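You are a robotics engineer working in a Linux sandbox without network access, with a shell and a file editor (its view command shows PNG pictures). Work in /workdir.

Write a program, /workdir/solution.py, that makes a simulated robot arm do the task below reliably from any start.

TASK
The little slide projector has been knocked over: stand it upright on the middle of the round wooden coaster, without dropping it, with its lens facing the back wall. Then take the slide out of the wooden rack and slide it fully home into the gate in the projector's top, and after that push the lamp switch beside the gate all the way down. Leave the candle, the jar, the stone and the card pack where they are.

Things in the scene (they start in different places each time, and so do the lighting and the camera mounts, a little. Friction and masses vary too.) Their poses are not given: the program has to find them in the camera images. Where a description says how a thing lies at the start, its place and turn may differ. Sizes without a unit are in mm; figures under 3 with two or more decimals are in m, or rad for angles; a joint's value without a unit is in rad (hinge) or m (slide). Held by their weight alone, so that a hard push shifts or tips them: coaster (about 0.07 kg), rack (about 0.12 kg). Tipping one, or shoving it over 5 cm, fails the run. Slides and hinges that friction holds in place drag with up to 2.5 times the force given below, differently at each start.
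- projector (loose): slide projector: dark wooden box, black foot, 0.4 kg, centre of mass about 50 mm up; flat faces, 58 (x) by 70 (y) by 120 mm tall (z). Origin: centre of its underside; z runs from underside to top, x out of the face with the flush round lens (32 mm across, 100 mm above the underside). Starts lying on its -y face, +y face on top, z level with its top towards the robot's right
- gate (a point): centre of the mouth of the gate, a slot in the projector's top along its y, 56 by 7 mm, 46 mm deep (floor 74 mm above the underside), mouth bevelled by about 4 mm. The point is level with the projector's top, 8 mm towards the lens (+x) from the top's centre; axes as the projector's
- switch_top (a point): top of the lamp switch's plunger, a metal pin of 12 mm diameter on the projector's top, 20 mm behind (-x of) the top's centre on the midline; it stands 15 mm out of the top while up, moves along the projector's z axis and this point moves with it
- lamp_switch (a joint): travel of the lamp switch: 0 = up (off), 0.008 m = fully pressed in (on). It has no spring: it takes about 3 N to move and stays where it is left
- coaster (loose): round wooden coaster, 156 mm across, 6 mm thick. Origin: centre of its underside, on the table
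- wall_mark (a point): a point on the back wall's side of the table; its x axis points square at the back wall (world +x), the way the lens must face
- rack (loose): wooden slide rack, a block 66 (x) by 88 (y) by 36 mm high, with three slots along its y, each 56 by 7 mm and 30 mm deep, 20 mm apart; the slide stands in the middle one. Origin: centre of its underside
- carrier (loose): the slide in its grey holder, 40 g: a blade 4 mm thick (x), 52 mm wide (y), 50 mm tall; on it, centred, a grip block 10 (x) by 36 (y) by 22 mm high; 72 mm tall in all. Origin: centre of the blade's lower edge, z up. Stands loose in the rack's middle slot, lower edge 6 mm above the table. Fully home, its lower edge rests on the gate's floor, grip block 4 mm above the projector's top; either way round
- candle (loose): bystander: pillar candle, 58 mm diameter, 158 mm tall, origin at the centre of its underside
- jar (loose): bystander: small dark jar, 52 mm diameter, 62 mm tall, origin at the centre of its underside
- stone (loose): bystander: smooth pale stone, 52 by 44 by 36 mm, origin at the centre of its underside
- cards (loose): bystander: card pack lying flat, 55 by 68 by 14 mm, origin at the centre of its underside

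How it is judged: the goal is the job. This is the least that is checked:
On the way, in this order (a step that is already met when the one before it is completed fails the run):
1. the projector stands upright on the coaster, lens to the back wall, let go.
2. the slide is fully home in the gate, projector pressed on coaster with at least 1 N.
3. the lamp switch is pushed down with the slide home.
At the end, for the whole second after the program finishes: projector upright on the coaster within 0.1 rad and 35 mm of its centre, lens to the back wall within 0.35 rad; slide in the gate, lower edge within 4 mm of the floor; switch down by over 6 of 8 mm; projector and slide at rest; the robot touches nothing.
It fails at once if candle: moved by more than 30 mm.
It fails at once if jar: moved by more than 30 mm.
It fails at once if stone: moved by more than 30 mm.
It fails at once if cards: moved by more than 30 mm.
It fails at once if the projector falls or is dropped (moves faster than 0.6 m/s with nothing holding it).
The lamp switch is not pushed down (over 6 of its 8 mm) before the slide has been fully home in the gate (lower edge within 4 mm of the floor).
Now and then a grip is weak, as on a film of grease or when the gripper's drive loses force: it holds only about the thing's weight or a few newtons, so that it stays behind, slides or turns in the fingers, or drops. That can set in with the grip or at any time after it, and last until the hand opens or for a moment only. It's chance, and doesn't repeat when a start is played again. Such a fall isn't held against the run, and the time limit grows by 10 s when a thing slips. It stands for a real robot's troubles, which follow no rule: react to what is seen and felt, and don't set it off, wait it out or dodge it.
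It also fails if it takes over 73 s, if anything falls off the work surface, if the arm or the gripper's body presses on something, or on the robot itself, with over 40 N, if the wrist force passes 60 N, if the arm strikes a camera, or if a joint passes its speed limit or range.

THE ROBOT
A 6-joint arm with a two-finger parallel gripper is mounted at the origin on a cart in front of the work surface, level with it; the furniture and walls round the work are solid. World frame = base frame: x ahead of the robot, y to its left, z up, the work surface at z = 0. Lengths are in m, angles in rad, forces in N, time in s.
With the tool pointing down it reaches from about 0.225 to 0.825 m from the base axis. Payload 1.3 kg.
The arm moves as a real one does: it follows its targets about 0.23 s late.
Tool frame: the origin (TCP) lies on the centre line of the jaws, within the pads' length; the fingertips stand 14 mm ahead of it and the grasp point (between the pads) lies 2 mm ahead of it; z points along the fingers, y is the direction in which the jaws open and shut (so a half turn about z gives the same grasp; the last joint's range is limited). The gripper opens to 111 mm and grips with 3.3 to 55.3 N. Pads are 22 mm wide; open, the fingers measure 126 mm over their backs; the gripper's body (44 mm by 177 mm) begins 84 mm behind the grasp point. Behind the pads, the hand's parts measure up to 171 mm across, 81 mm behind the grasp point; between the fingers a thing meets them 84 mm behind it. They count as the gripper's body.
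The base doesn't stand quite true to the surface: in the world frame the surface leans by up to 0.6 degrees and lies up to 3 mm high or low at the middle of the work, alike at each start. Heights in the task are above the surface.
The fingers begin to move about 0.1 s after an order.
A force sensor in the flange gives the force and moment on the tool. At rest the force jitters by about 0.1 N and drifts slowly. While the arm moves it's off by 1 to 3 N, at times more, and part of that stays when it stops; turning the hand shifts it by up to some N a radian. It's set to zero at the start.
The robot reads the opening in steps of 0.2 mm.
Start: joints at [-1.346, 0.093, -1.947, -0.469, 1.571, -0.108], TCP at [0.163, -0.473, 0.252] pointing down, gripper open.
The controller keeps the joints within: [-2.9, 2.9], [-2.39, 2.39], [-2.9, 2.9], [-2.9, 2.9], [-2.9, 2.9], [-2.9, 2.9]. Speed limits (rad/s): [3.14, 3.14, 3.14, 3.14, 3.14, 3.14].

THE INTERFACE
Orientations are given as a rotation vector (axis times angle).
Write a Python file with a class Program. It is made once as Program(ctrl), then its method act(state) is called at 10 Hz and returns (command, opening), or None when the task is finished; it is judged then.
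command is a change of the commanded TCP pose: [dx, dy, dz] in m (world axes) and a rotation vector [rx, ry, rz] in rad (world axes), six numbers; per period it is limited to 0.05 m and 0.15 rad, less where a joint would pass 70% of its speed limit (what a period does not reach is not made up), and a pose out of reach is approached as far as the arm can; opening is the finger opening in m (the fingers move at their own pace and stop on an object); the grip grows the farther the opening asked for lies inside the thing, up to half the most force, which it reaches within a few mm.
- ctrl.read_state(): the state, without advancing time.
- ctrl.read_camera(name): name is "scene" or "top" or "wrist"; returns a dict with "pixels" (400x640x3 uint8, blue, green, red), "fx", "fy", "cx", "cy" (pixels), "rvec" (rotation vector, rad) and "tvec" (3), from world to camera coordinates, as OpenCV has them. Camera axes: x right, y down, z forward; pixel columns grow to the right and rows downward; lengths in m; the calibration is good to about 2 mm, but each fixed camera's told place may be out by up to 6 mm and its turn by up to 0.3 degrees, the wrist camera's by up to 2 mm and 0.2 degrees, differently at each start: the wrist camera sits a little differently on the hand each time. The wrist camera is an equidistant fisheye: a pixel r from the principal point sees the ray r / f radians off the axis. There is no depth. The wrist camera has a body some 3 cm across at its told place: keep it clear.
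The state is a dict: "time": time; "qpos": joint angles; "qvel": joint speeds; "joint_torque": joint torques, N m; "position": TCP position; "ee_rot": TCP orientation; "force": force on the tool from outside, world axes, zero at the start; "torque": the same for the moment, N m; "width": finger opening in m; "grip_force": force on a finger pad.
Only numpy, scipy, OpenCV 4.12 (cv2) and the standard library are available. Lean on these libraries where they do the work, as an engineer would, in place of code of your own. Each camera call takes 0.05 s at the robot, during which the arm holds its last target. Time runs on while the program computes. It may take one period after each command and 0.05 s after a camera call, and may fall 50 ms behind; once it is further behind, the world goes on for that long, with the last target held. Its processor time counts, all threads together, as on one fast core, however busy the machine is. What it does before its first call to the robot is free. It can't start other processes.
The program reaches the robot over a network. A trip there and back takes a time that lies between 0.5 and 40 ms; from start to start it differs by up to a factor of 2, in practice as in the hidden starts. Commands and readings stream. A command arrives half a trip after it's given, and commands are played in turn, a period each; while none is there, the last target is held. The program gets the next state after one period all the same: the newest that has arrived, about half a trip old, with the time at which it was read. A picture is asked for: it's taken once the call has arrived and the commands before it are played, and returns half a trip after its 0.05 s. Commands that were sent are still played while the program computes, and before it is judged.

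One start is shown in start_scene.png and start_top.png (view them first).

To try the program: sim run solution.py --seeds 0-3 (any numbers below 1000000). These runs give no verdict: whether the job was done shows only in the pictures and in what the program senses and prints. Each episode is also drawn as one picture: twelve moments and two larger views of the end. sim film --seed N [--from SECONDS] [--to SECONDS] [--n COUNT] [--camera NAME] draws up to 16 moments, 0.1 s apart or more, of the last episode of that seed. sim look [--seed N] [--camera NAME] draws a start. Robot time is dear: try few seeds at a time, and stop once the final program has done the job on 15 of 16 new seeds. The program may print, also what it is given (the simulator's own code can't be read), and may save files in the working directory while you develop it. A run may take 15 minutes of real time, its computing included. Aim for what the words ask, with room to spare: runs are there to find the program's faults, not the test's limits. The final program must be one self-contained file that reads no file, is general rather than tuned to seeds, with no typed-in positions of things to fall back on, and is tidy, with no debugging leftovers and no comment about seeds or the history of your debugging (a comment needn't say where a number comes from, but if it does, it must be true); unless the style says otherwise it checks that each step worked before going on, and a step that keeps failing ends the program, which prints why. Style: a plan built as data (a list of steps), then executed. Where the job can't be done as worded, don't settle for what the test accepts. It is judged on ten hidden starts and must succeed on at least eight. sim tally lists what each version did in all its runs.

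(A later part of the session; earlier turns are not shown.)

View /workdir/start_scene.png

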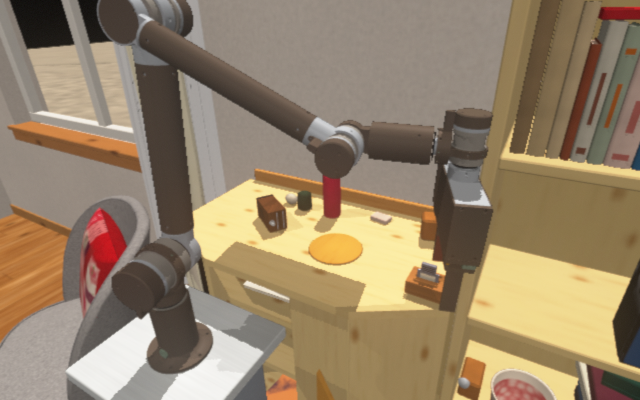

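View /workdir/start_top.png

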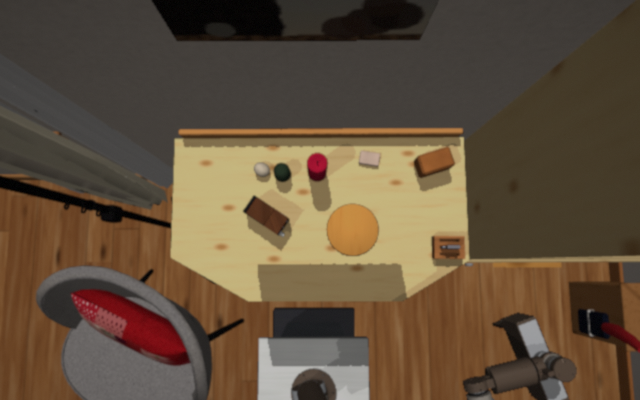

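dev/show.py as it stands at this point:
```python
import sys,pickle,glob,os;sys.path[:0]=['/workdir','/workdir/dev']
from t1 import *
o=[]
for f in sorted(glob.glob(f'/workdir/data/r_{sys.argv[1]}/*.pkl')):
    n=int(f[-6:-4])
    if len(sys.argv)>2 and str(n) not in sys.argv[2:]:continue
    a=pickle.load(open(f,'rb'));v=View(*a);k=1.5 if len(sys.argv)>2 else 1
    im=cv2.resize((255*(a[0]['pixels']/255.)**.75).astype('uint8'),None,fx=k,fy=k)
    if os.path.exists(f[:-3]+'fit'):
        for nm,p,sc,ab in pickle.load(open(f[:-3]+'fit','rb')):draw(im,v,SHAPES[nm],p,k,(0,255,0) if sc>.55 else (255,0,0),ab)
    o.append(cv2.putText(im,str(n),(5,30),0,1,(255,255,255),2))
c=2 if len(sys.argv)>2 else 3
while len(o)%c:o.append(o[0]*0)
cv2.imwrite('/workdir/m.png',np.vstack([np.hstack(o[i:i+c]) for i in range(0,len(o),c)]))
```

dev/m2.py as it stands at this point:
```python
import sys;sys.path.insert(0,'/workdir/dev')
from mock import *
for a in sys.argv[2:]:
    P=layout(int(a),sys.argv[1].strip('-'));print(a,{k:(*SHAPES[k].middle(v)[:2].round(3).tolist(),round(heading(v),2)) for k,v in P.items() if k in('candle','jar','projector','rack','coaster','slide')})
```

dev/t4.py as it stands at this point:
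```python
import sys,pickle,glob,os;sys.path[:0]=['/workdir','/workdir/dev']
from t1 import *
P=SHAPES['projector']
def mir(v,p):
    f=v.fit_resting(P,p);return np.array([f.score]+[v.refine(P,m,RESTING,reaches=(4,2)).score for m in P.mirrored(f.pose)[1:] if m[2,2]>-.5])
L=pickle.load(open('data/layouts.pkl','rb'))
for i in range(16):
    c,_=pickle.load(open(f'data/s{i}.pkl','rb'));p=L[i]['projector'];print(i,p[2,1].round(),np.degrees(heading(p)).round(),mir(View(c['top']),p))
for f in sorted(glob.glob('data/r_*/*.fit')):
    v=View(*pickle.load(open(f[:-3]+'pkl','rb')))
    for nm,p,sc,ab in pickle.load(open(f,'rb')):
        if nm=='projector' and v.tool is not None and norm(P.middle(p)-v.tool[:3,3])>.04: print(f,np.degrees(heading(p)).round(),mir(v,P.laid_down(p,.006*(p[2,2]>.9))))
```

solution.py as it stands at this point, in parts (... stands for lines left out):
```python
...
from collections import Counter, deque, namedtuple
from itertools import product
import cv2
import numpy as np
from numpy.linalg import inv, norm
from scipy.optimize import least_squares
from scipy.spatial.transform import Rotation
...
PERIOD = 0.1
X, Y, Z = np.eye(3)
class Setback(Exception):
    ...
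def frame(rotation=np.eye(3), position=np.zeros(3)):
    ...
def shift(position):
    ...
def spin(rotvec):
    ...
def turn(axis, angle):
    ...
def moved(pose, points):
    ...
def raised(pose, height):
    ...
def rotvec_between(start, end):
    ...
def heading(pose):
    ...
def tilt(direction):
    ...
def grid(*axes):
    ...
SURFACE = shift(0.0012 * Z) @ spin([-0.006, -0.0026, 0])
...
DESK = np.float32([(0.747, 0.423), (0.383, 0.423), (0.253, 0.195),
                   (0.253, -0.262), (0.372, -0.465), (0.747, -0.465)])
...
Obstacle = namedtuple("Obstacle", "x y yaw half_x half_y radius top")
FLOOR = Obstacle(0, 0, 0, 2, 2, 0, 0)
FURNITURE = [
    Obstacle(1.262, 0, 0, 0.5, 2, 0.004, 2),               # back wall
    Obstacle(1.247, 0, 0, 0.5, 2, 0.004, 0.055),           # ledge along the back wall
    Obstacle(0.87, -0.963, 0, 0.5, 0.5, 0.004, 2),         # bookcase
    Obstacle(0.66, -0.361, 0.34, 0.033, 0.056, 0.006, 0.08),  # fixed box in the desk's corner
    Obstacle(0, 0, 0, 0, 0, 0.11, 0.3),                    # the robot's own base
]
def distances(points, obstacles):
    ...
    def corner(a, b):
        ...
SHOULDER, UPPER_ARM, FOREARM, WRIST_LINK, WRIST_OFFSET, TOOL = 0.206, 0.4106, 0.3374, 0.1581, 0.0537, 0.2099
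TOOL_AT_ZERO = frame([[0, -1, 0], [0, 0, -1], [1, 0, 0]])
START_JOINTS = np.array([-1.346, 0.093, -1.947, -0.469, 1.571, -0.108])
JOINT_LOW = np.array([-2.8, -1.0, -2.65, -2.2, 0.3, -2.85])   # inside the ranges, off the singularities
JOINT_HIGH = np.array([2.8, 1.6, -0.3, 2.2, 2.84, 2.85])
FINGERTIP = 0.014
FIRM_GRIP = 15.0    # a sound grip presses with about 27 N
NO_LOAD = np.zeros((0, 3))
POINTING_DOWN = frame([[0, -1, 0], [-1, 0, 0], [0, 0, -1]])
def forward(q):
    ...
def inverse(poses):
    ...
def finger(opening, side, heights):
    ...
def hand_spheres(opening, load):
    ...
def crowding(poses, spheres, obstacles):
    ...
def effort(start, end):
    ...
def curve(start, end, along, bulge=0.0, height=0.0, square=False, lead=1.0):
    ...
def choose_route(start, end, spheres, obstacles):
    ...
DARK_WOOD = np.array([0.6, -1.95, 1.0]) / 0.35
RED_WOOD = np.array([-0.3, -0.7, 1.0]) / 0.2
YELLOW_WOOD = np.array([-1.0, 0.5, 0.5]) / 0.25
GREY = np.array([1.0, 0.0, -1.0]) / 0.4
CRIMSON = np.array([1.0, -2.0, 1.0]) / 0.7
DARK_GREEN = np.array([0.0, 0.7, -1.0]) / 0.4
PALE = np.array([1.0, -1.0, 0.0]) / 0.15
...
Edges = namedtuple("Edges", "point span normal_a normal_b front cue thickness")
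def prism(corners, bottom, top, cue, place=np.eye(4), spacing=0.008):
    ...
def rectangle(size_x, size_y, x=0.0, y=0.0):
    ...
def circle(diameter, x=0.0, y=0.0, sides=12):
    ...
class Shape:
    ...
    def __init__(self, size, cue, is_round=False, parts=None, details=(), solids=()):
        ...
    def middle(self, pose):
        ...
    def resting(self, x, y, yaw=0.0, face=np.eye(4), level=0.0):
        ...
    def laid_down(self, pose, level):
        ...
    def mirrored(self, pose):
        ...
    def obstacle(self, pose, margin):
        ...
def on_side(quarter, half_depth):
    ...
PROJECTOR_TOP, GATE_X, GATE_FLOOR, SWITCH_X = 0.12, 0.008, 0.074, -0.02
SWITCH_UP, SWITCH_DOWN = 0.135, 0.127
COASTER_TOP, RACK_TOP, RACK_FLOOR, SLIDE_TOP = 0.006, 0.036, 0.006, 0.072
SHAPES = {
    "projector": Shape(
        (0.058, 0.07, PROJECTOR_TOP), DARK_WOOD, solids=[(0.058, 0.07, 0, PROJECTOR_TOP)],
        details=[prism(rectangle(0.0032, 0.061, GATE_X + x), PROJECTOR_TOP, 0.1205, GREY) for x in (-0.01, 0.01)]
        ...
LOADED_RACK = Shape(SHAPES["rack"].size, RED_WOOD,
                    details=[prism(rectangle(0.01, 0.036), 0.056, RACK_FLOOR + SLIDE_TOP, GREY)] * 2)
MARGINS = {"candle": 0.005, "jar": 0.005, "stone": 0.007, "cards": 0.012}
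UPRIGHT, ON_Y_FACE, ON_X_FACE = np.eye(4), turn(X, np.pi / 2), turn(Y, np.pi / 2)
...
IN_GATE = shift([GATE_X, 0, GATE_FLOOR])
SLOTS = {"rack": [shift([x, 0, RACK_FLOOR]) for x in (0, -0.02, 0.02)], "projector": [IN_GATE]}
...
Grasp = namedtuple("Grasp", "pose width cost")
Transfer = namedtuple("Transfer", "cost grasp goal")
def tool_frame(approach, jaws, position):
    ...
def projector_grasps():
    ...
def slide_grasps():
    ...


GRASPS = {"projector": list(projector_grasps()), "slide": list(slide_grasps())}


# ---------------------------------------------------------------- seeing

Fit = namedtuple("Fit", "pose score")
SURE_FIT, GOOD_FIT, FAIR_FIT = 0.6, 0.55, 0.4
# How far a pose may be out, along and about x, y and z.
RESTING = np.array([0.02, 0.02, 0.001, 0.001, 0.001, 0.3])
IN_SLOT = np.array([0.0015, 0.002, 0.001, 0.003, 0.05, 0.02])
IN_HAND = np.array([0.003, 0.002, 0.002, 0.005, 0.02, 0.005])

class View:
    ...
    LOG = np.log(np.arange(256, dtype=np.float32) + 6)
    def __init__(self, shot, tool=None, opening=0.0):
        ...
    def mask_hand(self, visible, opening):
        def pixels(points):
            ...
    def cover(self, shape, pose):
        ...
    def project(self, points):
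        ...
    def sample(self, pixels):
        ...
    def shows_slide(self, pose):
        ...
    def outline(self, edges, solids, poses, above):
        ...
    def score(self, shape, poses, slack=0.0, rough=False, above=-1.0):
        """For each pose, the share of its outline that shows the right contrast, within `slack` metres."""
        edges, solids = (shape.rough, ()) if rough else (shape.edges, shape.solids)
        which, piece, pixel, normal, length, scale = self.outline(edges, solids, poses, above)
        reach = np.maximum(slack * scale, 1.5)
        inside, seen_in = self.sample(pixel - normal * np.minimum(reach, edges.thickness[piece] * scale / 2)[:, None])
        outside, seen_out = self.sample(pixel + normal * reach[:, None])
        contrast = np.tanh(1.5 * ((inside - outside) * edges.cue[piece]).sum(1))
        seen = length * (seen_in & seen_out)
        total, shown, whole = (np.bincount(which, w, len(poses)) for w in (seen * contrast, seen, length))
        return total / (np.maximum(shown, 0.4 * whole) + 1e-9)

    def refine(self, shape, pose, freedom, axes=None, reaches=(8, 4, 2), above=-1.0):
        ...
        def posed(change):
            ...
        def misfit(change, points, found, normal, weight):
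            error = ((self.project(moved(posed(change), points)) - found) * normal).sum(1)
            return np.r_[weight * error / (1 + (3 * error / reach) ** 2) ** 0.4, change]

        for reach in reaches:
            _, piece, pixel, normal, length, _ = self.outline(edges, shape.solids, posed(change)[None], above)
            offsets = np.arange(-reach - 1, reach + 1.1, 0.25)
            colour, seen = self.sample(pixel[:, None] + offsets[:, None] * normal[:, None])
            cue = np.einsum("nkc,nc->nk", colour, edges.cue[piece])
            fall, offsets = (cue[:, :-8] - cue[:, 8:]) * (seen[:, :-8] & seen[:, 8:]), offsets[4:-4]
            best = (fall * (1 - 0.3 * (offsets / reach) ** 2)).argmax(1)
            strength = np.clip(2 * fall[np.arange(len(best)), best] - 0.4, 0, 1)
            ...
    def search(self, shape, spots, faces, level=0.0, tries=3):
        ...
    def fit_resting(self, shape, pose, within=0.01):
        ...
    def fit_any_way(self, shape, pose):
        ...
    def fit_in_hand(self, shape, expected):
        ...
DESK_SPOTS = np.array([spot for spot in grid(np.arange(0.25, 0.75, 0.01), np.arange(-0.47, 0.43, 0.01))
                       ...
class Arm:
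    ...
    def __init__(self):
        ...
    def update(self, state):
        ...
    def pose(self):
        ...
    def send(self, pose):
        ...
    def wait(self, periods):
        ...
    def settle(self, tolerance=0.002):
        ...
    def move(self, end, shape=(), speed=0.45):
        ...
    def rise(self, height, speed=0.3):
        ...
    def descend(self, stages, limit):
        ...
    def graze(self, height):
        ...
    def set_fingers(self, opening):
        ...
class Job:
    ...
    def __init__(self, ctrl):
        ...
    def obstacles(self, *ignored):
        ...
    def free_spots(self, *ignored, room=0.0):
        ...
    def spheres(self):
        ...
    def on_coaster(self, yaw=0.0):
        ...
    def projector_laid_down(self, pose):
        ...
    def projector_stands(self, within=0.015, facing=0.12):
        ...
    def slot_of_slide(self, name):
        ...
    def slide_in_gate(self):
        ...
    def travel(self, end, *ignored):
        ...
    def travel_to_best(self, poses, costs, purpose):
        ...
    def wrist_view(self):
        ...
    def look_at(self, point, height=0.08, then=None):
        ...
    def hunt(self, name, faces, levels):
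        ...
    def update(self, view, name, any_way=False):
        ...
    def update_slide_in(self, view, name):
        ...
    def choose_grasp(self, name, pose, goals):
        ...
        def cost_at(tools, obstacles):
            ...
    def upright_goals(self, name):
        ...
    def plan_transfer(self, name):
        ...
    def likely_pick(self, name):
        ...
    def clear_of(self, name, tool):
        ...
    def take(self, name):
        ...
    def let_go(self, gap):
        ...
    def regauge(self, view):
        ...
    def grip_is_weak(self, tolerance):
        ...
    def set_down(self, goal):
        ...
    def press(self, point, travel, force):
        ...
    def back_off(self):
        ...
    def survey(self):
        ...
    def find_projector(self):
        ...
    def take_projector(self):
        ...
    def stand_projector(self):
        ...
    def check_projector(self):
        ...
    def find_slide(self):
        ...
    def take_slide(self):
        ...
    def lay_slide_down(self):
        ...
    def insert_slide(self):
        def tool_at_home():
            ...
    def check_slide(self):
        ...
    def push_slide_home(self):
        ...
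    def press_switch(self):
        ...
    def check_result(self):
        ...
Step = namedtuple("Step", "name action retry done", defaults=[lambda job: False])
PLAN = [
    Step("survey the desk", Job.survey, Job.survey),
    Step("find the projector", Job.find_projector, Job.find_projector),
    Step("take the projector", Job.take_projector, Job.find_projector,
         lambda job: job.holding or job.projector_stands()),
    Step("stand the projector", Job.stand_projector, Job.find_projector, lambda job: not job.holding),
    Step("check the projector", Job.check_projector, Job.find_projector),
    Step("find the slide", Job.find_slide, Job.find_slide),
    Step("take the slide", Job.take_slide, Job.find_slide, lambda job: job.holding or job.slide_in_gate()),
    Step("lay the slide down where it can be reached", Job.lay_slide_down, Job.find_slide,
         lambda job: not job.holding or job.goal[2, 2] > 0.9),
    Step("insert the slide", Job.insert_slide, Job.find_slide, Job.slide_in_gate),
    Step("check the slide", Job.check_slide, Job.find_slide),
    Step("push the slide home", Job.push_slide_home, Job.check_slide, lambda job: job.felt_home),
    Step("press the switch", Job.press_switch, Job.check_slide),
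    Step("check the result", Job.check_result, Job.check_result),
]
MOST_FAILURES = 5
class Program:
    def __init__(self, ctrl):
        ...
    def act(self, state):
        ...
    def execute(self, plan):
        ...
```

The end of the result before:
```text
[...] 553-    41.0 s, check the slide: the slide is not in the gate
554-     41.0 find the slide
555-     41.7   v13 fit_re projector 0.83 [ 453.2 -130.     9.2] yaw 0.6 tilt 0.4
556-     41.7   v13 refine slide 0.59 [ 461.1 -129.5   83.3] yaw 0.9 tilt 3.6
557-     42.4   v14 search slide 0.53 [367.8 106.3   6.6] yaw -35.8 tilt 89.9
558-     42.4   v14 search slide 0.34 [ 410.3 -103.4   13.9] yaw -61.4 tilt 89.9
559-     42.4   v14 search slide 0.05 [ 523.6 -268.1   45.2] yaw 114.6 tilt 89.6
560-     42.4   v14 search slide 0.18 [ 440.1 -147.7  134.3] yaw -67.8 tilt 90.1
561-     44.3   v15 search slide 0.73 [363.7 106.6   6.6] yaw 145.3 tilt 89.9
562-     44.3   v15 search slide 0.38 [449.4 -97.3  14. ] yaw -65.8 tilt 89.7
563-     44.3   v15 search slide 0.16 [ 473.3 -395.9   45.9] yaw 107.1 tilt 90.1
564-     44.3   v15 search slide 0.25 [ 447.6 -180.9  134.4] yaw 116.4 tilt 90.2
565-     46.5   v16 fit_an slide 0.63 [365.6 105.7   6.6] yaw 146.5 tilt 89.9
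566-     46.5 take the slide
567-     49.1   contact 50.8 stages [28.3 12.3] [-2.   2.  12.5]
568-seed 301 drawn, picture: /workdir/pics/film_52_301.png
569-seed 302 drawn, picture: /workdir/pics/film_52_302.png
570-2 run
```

```bash
cd /workdir && export OMP_NUM_THREADS=1 && python3 dev/show.py 5ff35 7 11 15 16
```

View /workdir/m.png

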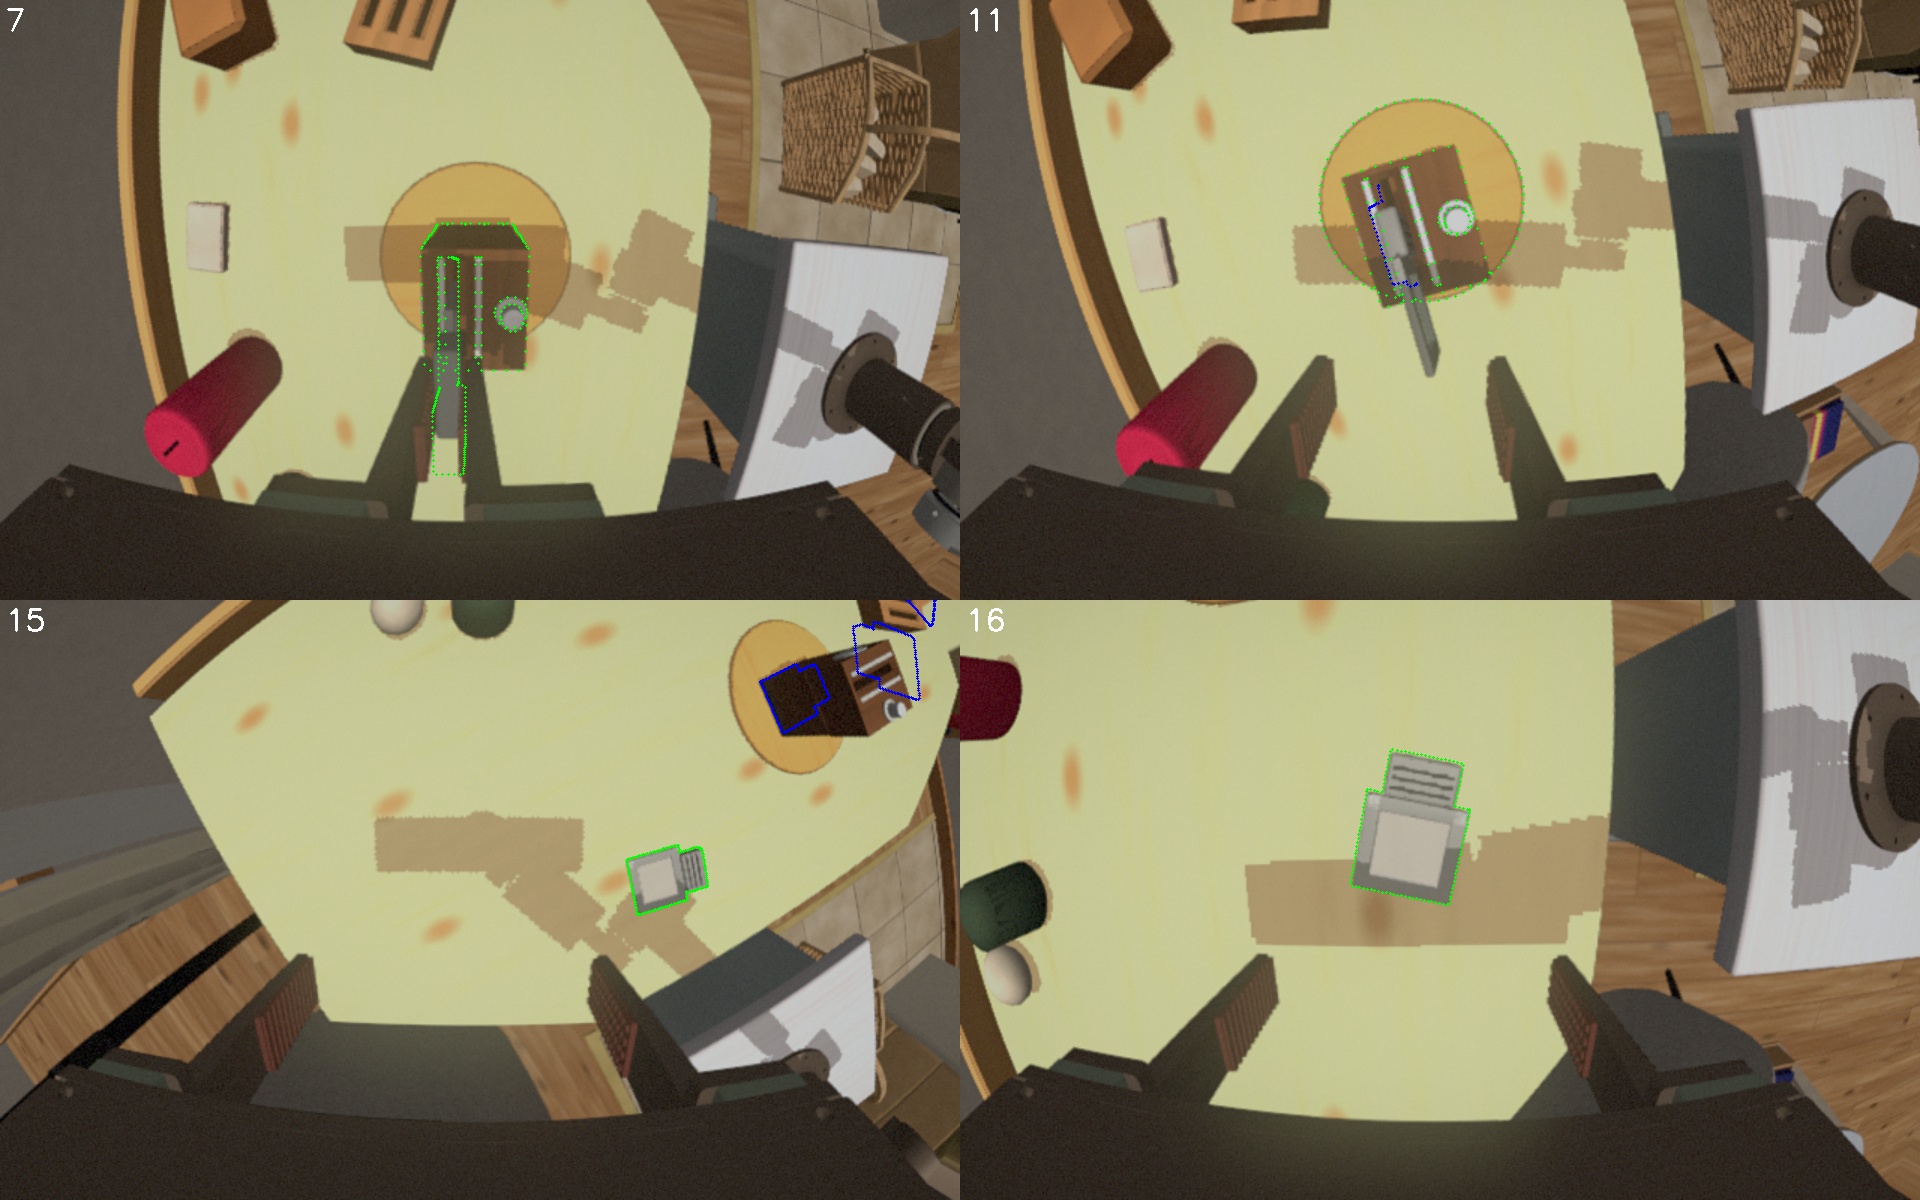

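```bash
cd /workdir && export OMP_NUM_THREADS=1 && python3 dev/show.py 650dd 1 2 4 5; python3 - <<'E'
import pickle,glob,numpy as np
for d in sorted(glob.glob('data/r_*')):
    o=[]
    for f in sorted(glob.glob(d+'/*.pkl'))[1:6]:
        s,t,w=pickle.load(open(f,'rb'));p=s['pixels']
        o.append((np.median(p[375:398,100:220].reshape(-1,3),0).astype(int).tolist(), int(np.percentile(p[:300,:,1],1))))
    print(d,o)
E
```

View /workdir/m.png

```text
data/r_03688 [([18, 22, 27], 19), ([32, 38, 44], 4), ([35, 43, 51], 27), ([21, 26, 31], 11), ([23, 27, 32], 21)]
data/r_0f68d [([19, 24, 27], 9), ([21, 26, 30], 5), ([73, 89, 106], 22), ([15, 20, 24], 17), ([22, 28, 32], 13)]
data/r_145d6 [([18, 21, 26], 15), ([30, 35, 41], 26), ([28, 33, 38], 5), ([21, 24, 29], 16), ([19, 22, 27], 22)]
data/r_1a709 [([23, 28, 33], 35), ([27, 33, 38], 18), ([43, 52, 61], 30), ([21, 25, 30], 24), ([27, 32, 37], 29)]
data/r_1eef3 [([16, 20, 26], 9), ([28, 35, 43], 23), ([40, 51, 63], 5), ([20, 25, 32], 7), ([18, 23, 29], 20)]
data/r_23915 [([25, 29, 33], 19), ([31, 36, 40], 24), ([28, 32, 37], 23), ([35, 40, 45], 28), ([38, 45, 51], 16)]
data/r_3d4d3 [([23, 28, 33], 10), ([36, 42, 49], 16), ([49, 59, 70], 28), ([24, 29, 35], 24), ([28, 34, 40], 25)]
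data/r_465ef [([16, 20, 26], 9), ([28, 35, 43], 23), ([40, 51, 63], 5), ([20, 25, 32], 7), ([18, 23, 29], 20)]
data/r_503ce [([16, 20, 26], 9), ([28, 35, 43], 23), ([40, 51, 63], 5), ([20, 25, 32], 8), ([18, 23, 29], 20)]
data/r_5ff35 [([15, 20, 24], 24), ([21, 27, 33], 30), ([55, 68, 84], 33), ([17, 22, 27], 14), ([14, 19, 24], 23)]
data/r_650dd [([39, 46, 56], 31), ([35, 43, 50], 18), ([30, 37, 44], 10), ([25, 31, 37], 16), ([22, 27, 33], 36)]
data/r_71721 [([17, 21, 25], 25), ([27, 32, 37], 31), ([68, 80, 94], 32), ([21, 26, 30], 17), ([23, 28, 33], 13)]
data/r_a0c68 [([16, 20, 26], 9), ([28, 35, 43], 23), ([28, 35, 43], 25), ([21, 26, 33], 11), ([17, 21, 27], 15)]
data/r_aa628 [([14, 17, 21], 6), ([27, 31, 37], 7), ([33, 40, 47], 23), ([22, 26, 31], 16), ([18, 22, 26], 9)]
data/r_aa8f8 [([18, 21, 26], 14), ([30, 35, 41], 26), ([28, 33, 38], 5), ([21, 24, 29], 15), ([19, 22, 27], 22)]
data/r_b6eec [([14, 17, 21], 6), ([16, 19, 24], 15), ([16, 20, 24], 4), ([16, 19, 23], 14), ([16, 20, 24], 5)]
data/r_c74d2 [([31, 37, 46], 33), ([37, 44, 53], 35), ([66, 80, 97], 34), ([31, 38, 47], 14), ([33, 40, 49], 28)]
data/r_d6b21 [([21, 26, 30], 8), ([34, 41, 47], 16), ([64, 78, 91], 12), ([41, 49, 58], 12), ([45, 53, 63], 8)]
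data/r_d8afa [([14, 17, 21], 6), ([27, 31, 37], 7), ([32, 39, 46], 21), ([18, 21, 25], 7), ([17, 20, 25], 15)]
```

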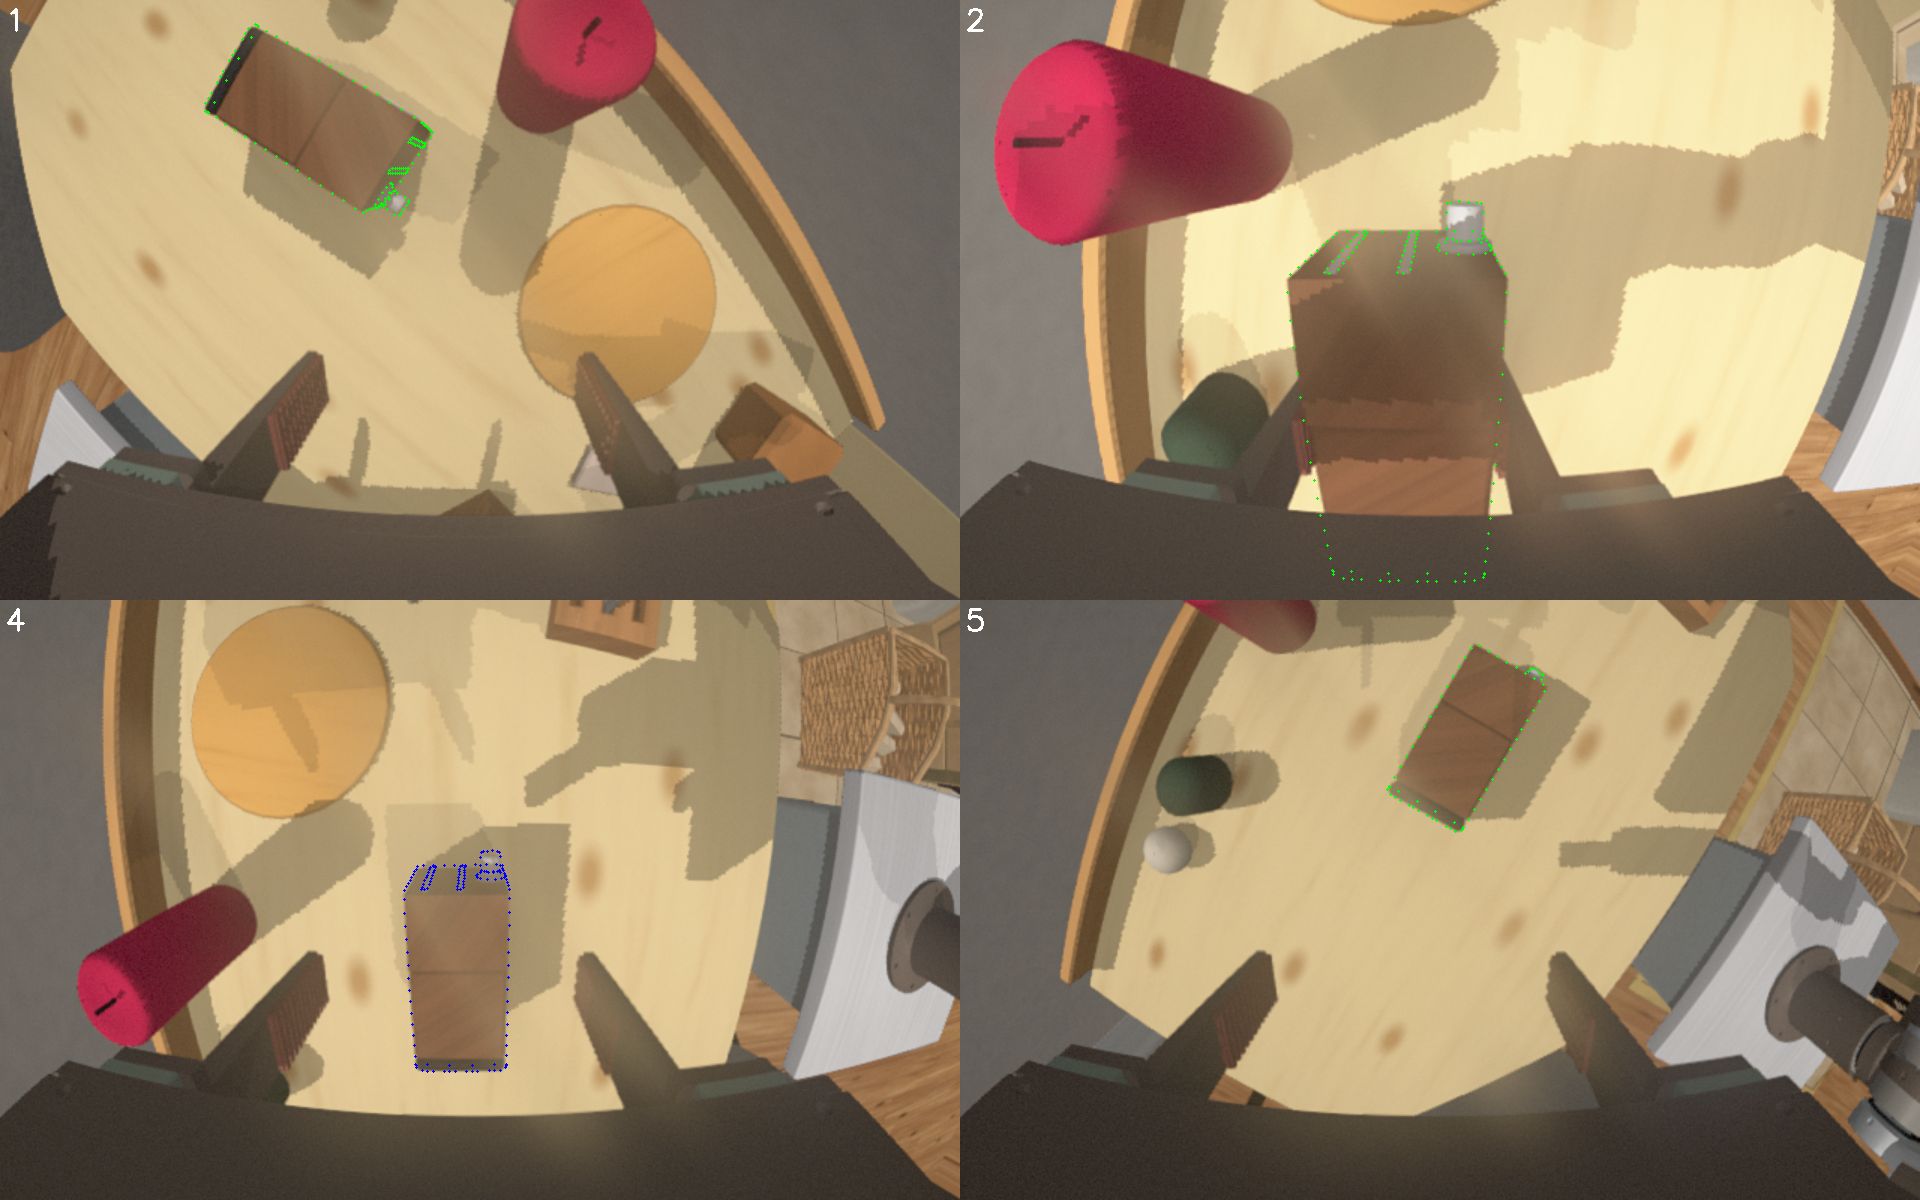

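```bash
cd /workdir && export OMP_NUM_THREADS=1 && sed -i 's/np.tanh(1.5 \* ((inside/np.tanh(GAIN * ((inside/; s/np.clip(2 \* fall\[np.arange(len(best)), best\] - 0.4, 0, 1)/np.clip(SA * fall[np.arange(len(best)), best] - SB, 0, 1)/; s/^Fit = namedtuple/GAIN, SA, SB = 1.5, 2, 0.4\nFit = namedtuple/' solution.py
cat > dev/t5.py <<'E'
import sys,pickle,glob;sys.path[:0]=['/workdir','/workdir/dev']
import solution as S
from solution import *
np.set_printoptions(precision=2,suppress=True,linewidth=170)
cases=[]
for f in sorted(glob.glob('data/r_*/*.fit')):
    a=pickle.load(open(f[:-3]+'pkl','rb'))
    if a[1] is None: continue
    for nm,p,sc,ab in pickle.load(open(f,'rb')):
        if sc>.5 and not('5ff35' in f and int(f[-6:-4])>6) and not ('650dd' in f and int(f[-6:-4])>6):cases.append((f,a,nm,p,ab))
print(len(cases))
def run(par):
    S.GAIN,S.SA,S.SB=par;r=np.random.default_rng(0);T={};F={};M=[]
    for f,a,nm,p,ab in cases:
        v=View(*a);sh=SHAPES[nm];held=norm(sh.middle(p)-v.tool[:3,3])<.045
        key=nm+('_hand' if held else '_slot' if ab>0 else '')
        T.setdefault(key,[]).append(v.score(sh,p[None],above=ab)[0])
        if not held and ab<0:
            for k in range(3):
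                d=r.normal(size=3)*(1,1,0);d*=r.uniform(.01,.05)/norm(d)
                q=v.fit_resting(sh,shift(d)@shift(sh.middle(p))@turn(Z,r.normal()*.4)@shift(-sh.middle(p))@p)
                if norm(sh.middle(q.pose)-sh.middle(p))>.006:F.setdefault(key,[]).append(q.score)
            if nm=='projector':
                g=v.fit_resting(sh,p);M.append(g.score-max(v.fit_resting(sh,m,.004).score for m in sh.mirrored(g.pose)[1:] if m[2,2]>-.5))
    return par,T,F,M
from multiprocessing import Pool
for par,T,F,M in Pool(4).map(run,[(1.5,2,.4),(2.5,3,.45),(3.5,3,.45),(5,4,.5)]):
    print(par,'mirror',np.percentile(M,[0,3,10,50]))
    for k in T:print('  ',k,len(T[k]),np.percentile(T[k],[0,5,50]),'false',np.percentile(F[k],[50,90,97,100]) if k in F else '')
E
python3 dev/t5.py
```

```text
289
(1.5, 2, 0.4) mirror [-0.11  0.04  0.1   0.58]
   projector 103 [0.51 0.63 0.83] false [0.08 0.22 0.37 0.45]
   projector_hand 46 [0.67 0.7  0.83] false 
   coaster 22 [0.77 0.81 0.91] false [0.03 0.08 0.12 0.12]
   rack 19 [0.94 0.94 0.97] false [0.17 0.4  0.41 0.42]
   slide_slot 49 [0.53 0.61 0.91] false 
   slide_hand 29 [0.7  0.75 0.88] false 
   slide 21 [0.52 0.54 0.85] false [0.13 0.25 0.42 0.53]
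(2.5, 3, 0.45) mirror [-0.12  0.08  0.12  0.6 ]
   projector 103 [0.65 0.7  0.87] false [0.09 0.25 0.4  0.46]
   projector_hand 46 [0.71 0.73 0.84] false 
   coaster 22 [0.8  0.89 0.96] false [0.03 0.11 0.17 0.24]
   rack 19 [0.99 0.99 1.  ] false [0.17 0.42 0.44 0.45]
   slide_slot 49 [0.53 0.65 0.97] false 
   slide_hand 29 [0.72 0.79 0.91] false 
   slide 21 [0.55 0.57 0.96] false [0.15 0.28 0.37 0.58]
(3.5, 3, 0.45) mirror [-0.12  0.08  0.14  0.6 ]
   projector 103 [0.66 0.72 0.88] false [0.1  0.26 0.41 0.47]
   projector_hand 46 [0.71 0.73 0.84] false 
   coaster 22 [0.8  0.91 0.97] false [0.03 0.11 0.18 0.27]
   rack 19 [1. 1. 1.] false [0.18 0.43 0.45 0.48]
   slide_slot 49 [0.52 0.67 0.98] false 
   slide_hand 29 [0.71 0.79 0.92] false 
   slide 21 [0.57 0.59 0.99] false [0.16 0.3  0.39 0.58]
(5, 4, 0.5) mirror [-0.12  0.07  0.14  0.6 ]
   projector 103 [0.67 0.72 0.88] false [0.11 0.26 0.43 0.58]
   projector_hand 46 [0.71 0.73 0.85] false 
   coaster 22 [0.81 0.92 0.97] false [0.04 0.14 0.2  0.33]
   rack 19 [1. 1. 1.] false [0.19 0.44 0.46 0.51]
   slide_slot 49 [0.51 0.7  0.99] false 
   slide_hand 29 [0.71 0.79 0.93] false 
   slide 21 [0.58 0.61 0.99] false [0.16 0.3  0.4  0.57]
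```

```bash
cd /workdir && export OMP_NUM_THREADS=1 && sed -i 's/np.tanh(GAIN \* ((inside/np.tanh(3 * ((inside/; s/np.clip(SA \* fall\[np.arange(len(best)), best\] - SB, 0, 1)/np.clip(3 * fall[np.arange(len(best)), best] - 0.45, 0, 1)/; /^GAIN, SA, SB/d' solution.py
cat > dev/t6.py <<'E'
exec(open('dev/t5.py').read().split('def run')[0])
for f,a,nm,p,ab in cases:
    v=View(*a);sh=SHAPES[nm];held=norm(sh.middle(p)-v.tool[:3,3])<.045
    s=v.score(sh,p[None],above=ab)[0]
    if s<.72:print(f,nm,held,round(ab,2),round(s,2),p[:3,3]*1000)
    if nm=='projector' and not held:
        g=v.fit_resting(sh,p);m=g.score-max(v.fit_resting(sh,m,.004).score for m in sh.mirrored(g.pose)[1:] if m[2,2]>-.5)
        if m<.13:print('MIRROR',f,round(m,2),p[2,2].round())
E
python3 dev/t6.py; python3 dev/t1.py; python3 dev/t4.py | head -16
```

```text
289
data/r_03688/01.fit projector False -1 0.66 [488.53 293.04  35.72]
MIRROR data/r_03688/01.fit 0.09 0.0
data/r_1eef3/11.fit slide False -1 0.68 [477.03  15.24  13.38]
MIRROR data/r_23915/01.fit -0.12 0.0
MIRROR data/r_23915/02.fit -0.08 0.0
MIRROR data/r_23915/03.fit 0.11 0.0
data/r_23915/09.fit slide False 0.13 0.65 [518.56 -76.62  82.42]
data/r_465ef/10.fit slide False -1 0.62 [418.83 113.72  12.66]
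data/r_465ef/10.fit slide False -1 0.56 [422.6   12.5  133.31]
data/r_465ef/11.fit slide False -1 0.58 [449.43  93.73 132.82]
data/r_465ef/13.fit slide False 0.13 0.53 [453.92  19.64  82.33]
data/r_465ef/14.fit slide False 0.13 0.64 [453.83  19.46  82.32]
data/r_503ce/07.fit slide True -1 0.72 [455.52  22.84 153.64]
data/r_650dd/04.fit projector False -1 0.71 [501.1   59.37  37.14]
MIRROR data/r_650dd/05.fit 0.07 0.0
data/r_650dd/06.fit projector False -1 0.69 [500.92  59.39  37.13]
MIRROR data/r_650dd/06.fit 0.13 0.0
data/r_71721/03.fit projector True -1 0.72 [ 596.74 -161.93   31.28]
data/r_71721/10.fit slide False 0.13 0.68 [ 608.41 -168.89   83.79]
MIRROR data/r_a0c68/05.fit 0.1 0.0
data/r_aa628/01.fit projector False -1 0.72 [593.01 186.22  36.65]
data/r_aa628/03.fit projector True -1 0.72 [ 573.8  -133.53   37.92]
data/r_b6eec/01.fit projector False -1 0.7 [592.89 186.36  36.65]
MIRROR data/r_b6eec/02.fit 0.08 0.0
MIRROR data/r_b6eec/04.fit 0.08 0.0
data/r_b6eec/16.fit projector False -1 0.7 [573.27 -96.53   9.27]
data/r_b6eec/17.fit slide False 0.13 0.72 [581.1  -96.65  83.41]
MIRROR data/r_c74d2/01.fit 0.11 0.0
data/r_d6b21/01.fit projector False -1 0.68 [499.52 190.24  36.34]
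MIRROR data/r_d6b21/01.fit 0.13 0.0
data/r_d8afa/01.fit projector False -1 0.71 [592.9  186.25  36.65]
0.0001743143185583551 9.43689570931383e-16 [[ 0.327 -0.945  0.     0.163]
 [-0.945 -0.327  0.    -0.473]
 [-0.    -0.    -1.     0.252]
 [ 0.     0.     0.     1.   ]]
0 0.48 0.01 [0.999 0.999 0.934 0.988 0.992 0.998 0.987] slant 45.0 0.0 0.0 1.0
1 0.51 0.01 [0.998 0.999 0.929 0.993 0.987 0.997 0.964] slant 52.0 0.8 0.0 1.0
2 0.45 0.1 [1.    0.999 0.938 0.982 0.935 0.998 0.988] slant 45.0 4.0 -180.0 1.0
3 0.47 0.01 [0.999 0.999 0.947 0.975 0.99  0.998 0.881] slant 52.0 0.0 0.0 1.0
4 0.46 0.02 [1.    0.999 0.859 0.982 0.98  0.997 0.785] slant 30.0 0.0 -180.0 1.0
5 0.44 0.01 [0.998 1.    0.898 0.995 0.974 0.997 0.732] slant 22.0 0.0 0.0 1.0
6 0.43 0.01 [0.791 0.998 0.88  0.944 0.938 0.996 0.92 ] slant 60.0 0.0 0.0 1.0
7 0.45 0.01 [0.995 1.    0.944 0.992 0.986 0.998 0.816] slant 60.0 4.0 0.0 1.0
8 0.55 0.01 [0.999 0.999 0.913 0.983 0.971 0.998 0.832] slant 45.0 0.0 0.0 1.0
9 0.54 0.01 [1.    0.999 0.911 0.985 0.985 0.999 0.975] slant 22.0 3.0 0.0 1.0
10 0.53 0.01 [0.967 0.998 0.881 0.991 0.955 0.996 0.965] slant 30.0 0.0 0.0 1.0
11 0.44 0.01 [0.998 0.999 0.899 0.771 0.983 0.998 0.969] slant 30.0 0.0 0.0 1.0
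12 0.45 0.02 [0.996 1.    0.907 0.995 0.982 0.997 0.977] slant 37.0 0.0 30.0 1.0
13 0.46 0.01 [0.962 0.998 0.918 0.963 0.955 0.997 0.953] slant 45.0 0.0 0.0 1.0
14 0.48 0.01 [0.998 0.999 0.929 0.983 0.985 0.998 0.953] slant 15.0 0.8 0.0 1.0
15 0.44 0.01 [0.789 0.999 0.874 0.99  0.925 0.991 0.923] slant 52.0 0.0 0.0 1.0
0 1.0 -25.0 [0.935 0.673 0.687 0.797]
1 1.0 31.0 [0.924 0.702 0.695 0.801]
2 1.0 -28.0 [0.941 0.66  0.647 0.827]
3 1.0 1.0 [0.947 0.68  0.681 0.836]
4 1.0 -26.0 [0.863 0.661 0.67  0.789]
5 1.0 -11.0 [0.894 0.669 0.676 0.785]
6 1.0 -22.0 [0.88  0.62  0.649 0.753]
7 1.0 -26.0 [0.945 0.669 0.681 0.841]
8 1.0 27.0 [0.911 0.71  0.712 0.798]
9 1.0 8.0 [0.904 0.67  0.668 0.828]
10 1.0 -20.0 [0.881 0.645 0.643 0.758]
11 1.0 -12.0 [0.901 0.664 0.652 0.792]
12 1.0 -26.0 [0.908 0.661 0.695 0.809]
13 1.0 -22.0 [0.91  0.619 0.621 0.78 ]
14 1.0 22.0 [0.935 0.651 0.648 0.832]
15 1.0 -37.0 [0.873 0.639 0.629 0.773]
```

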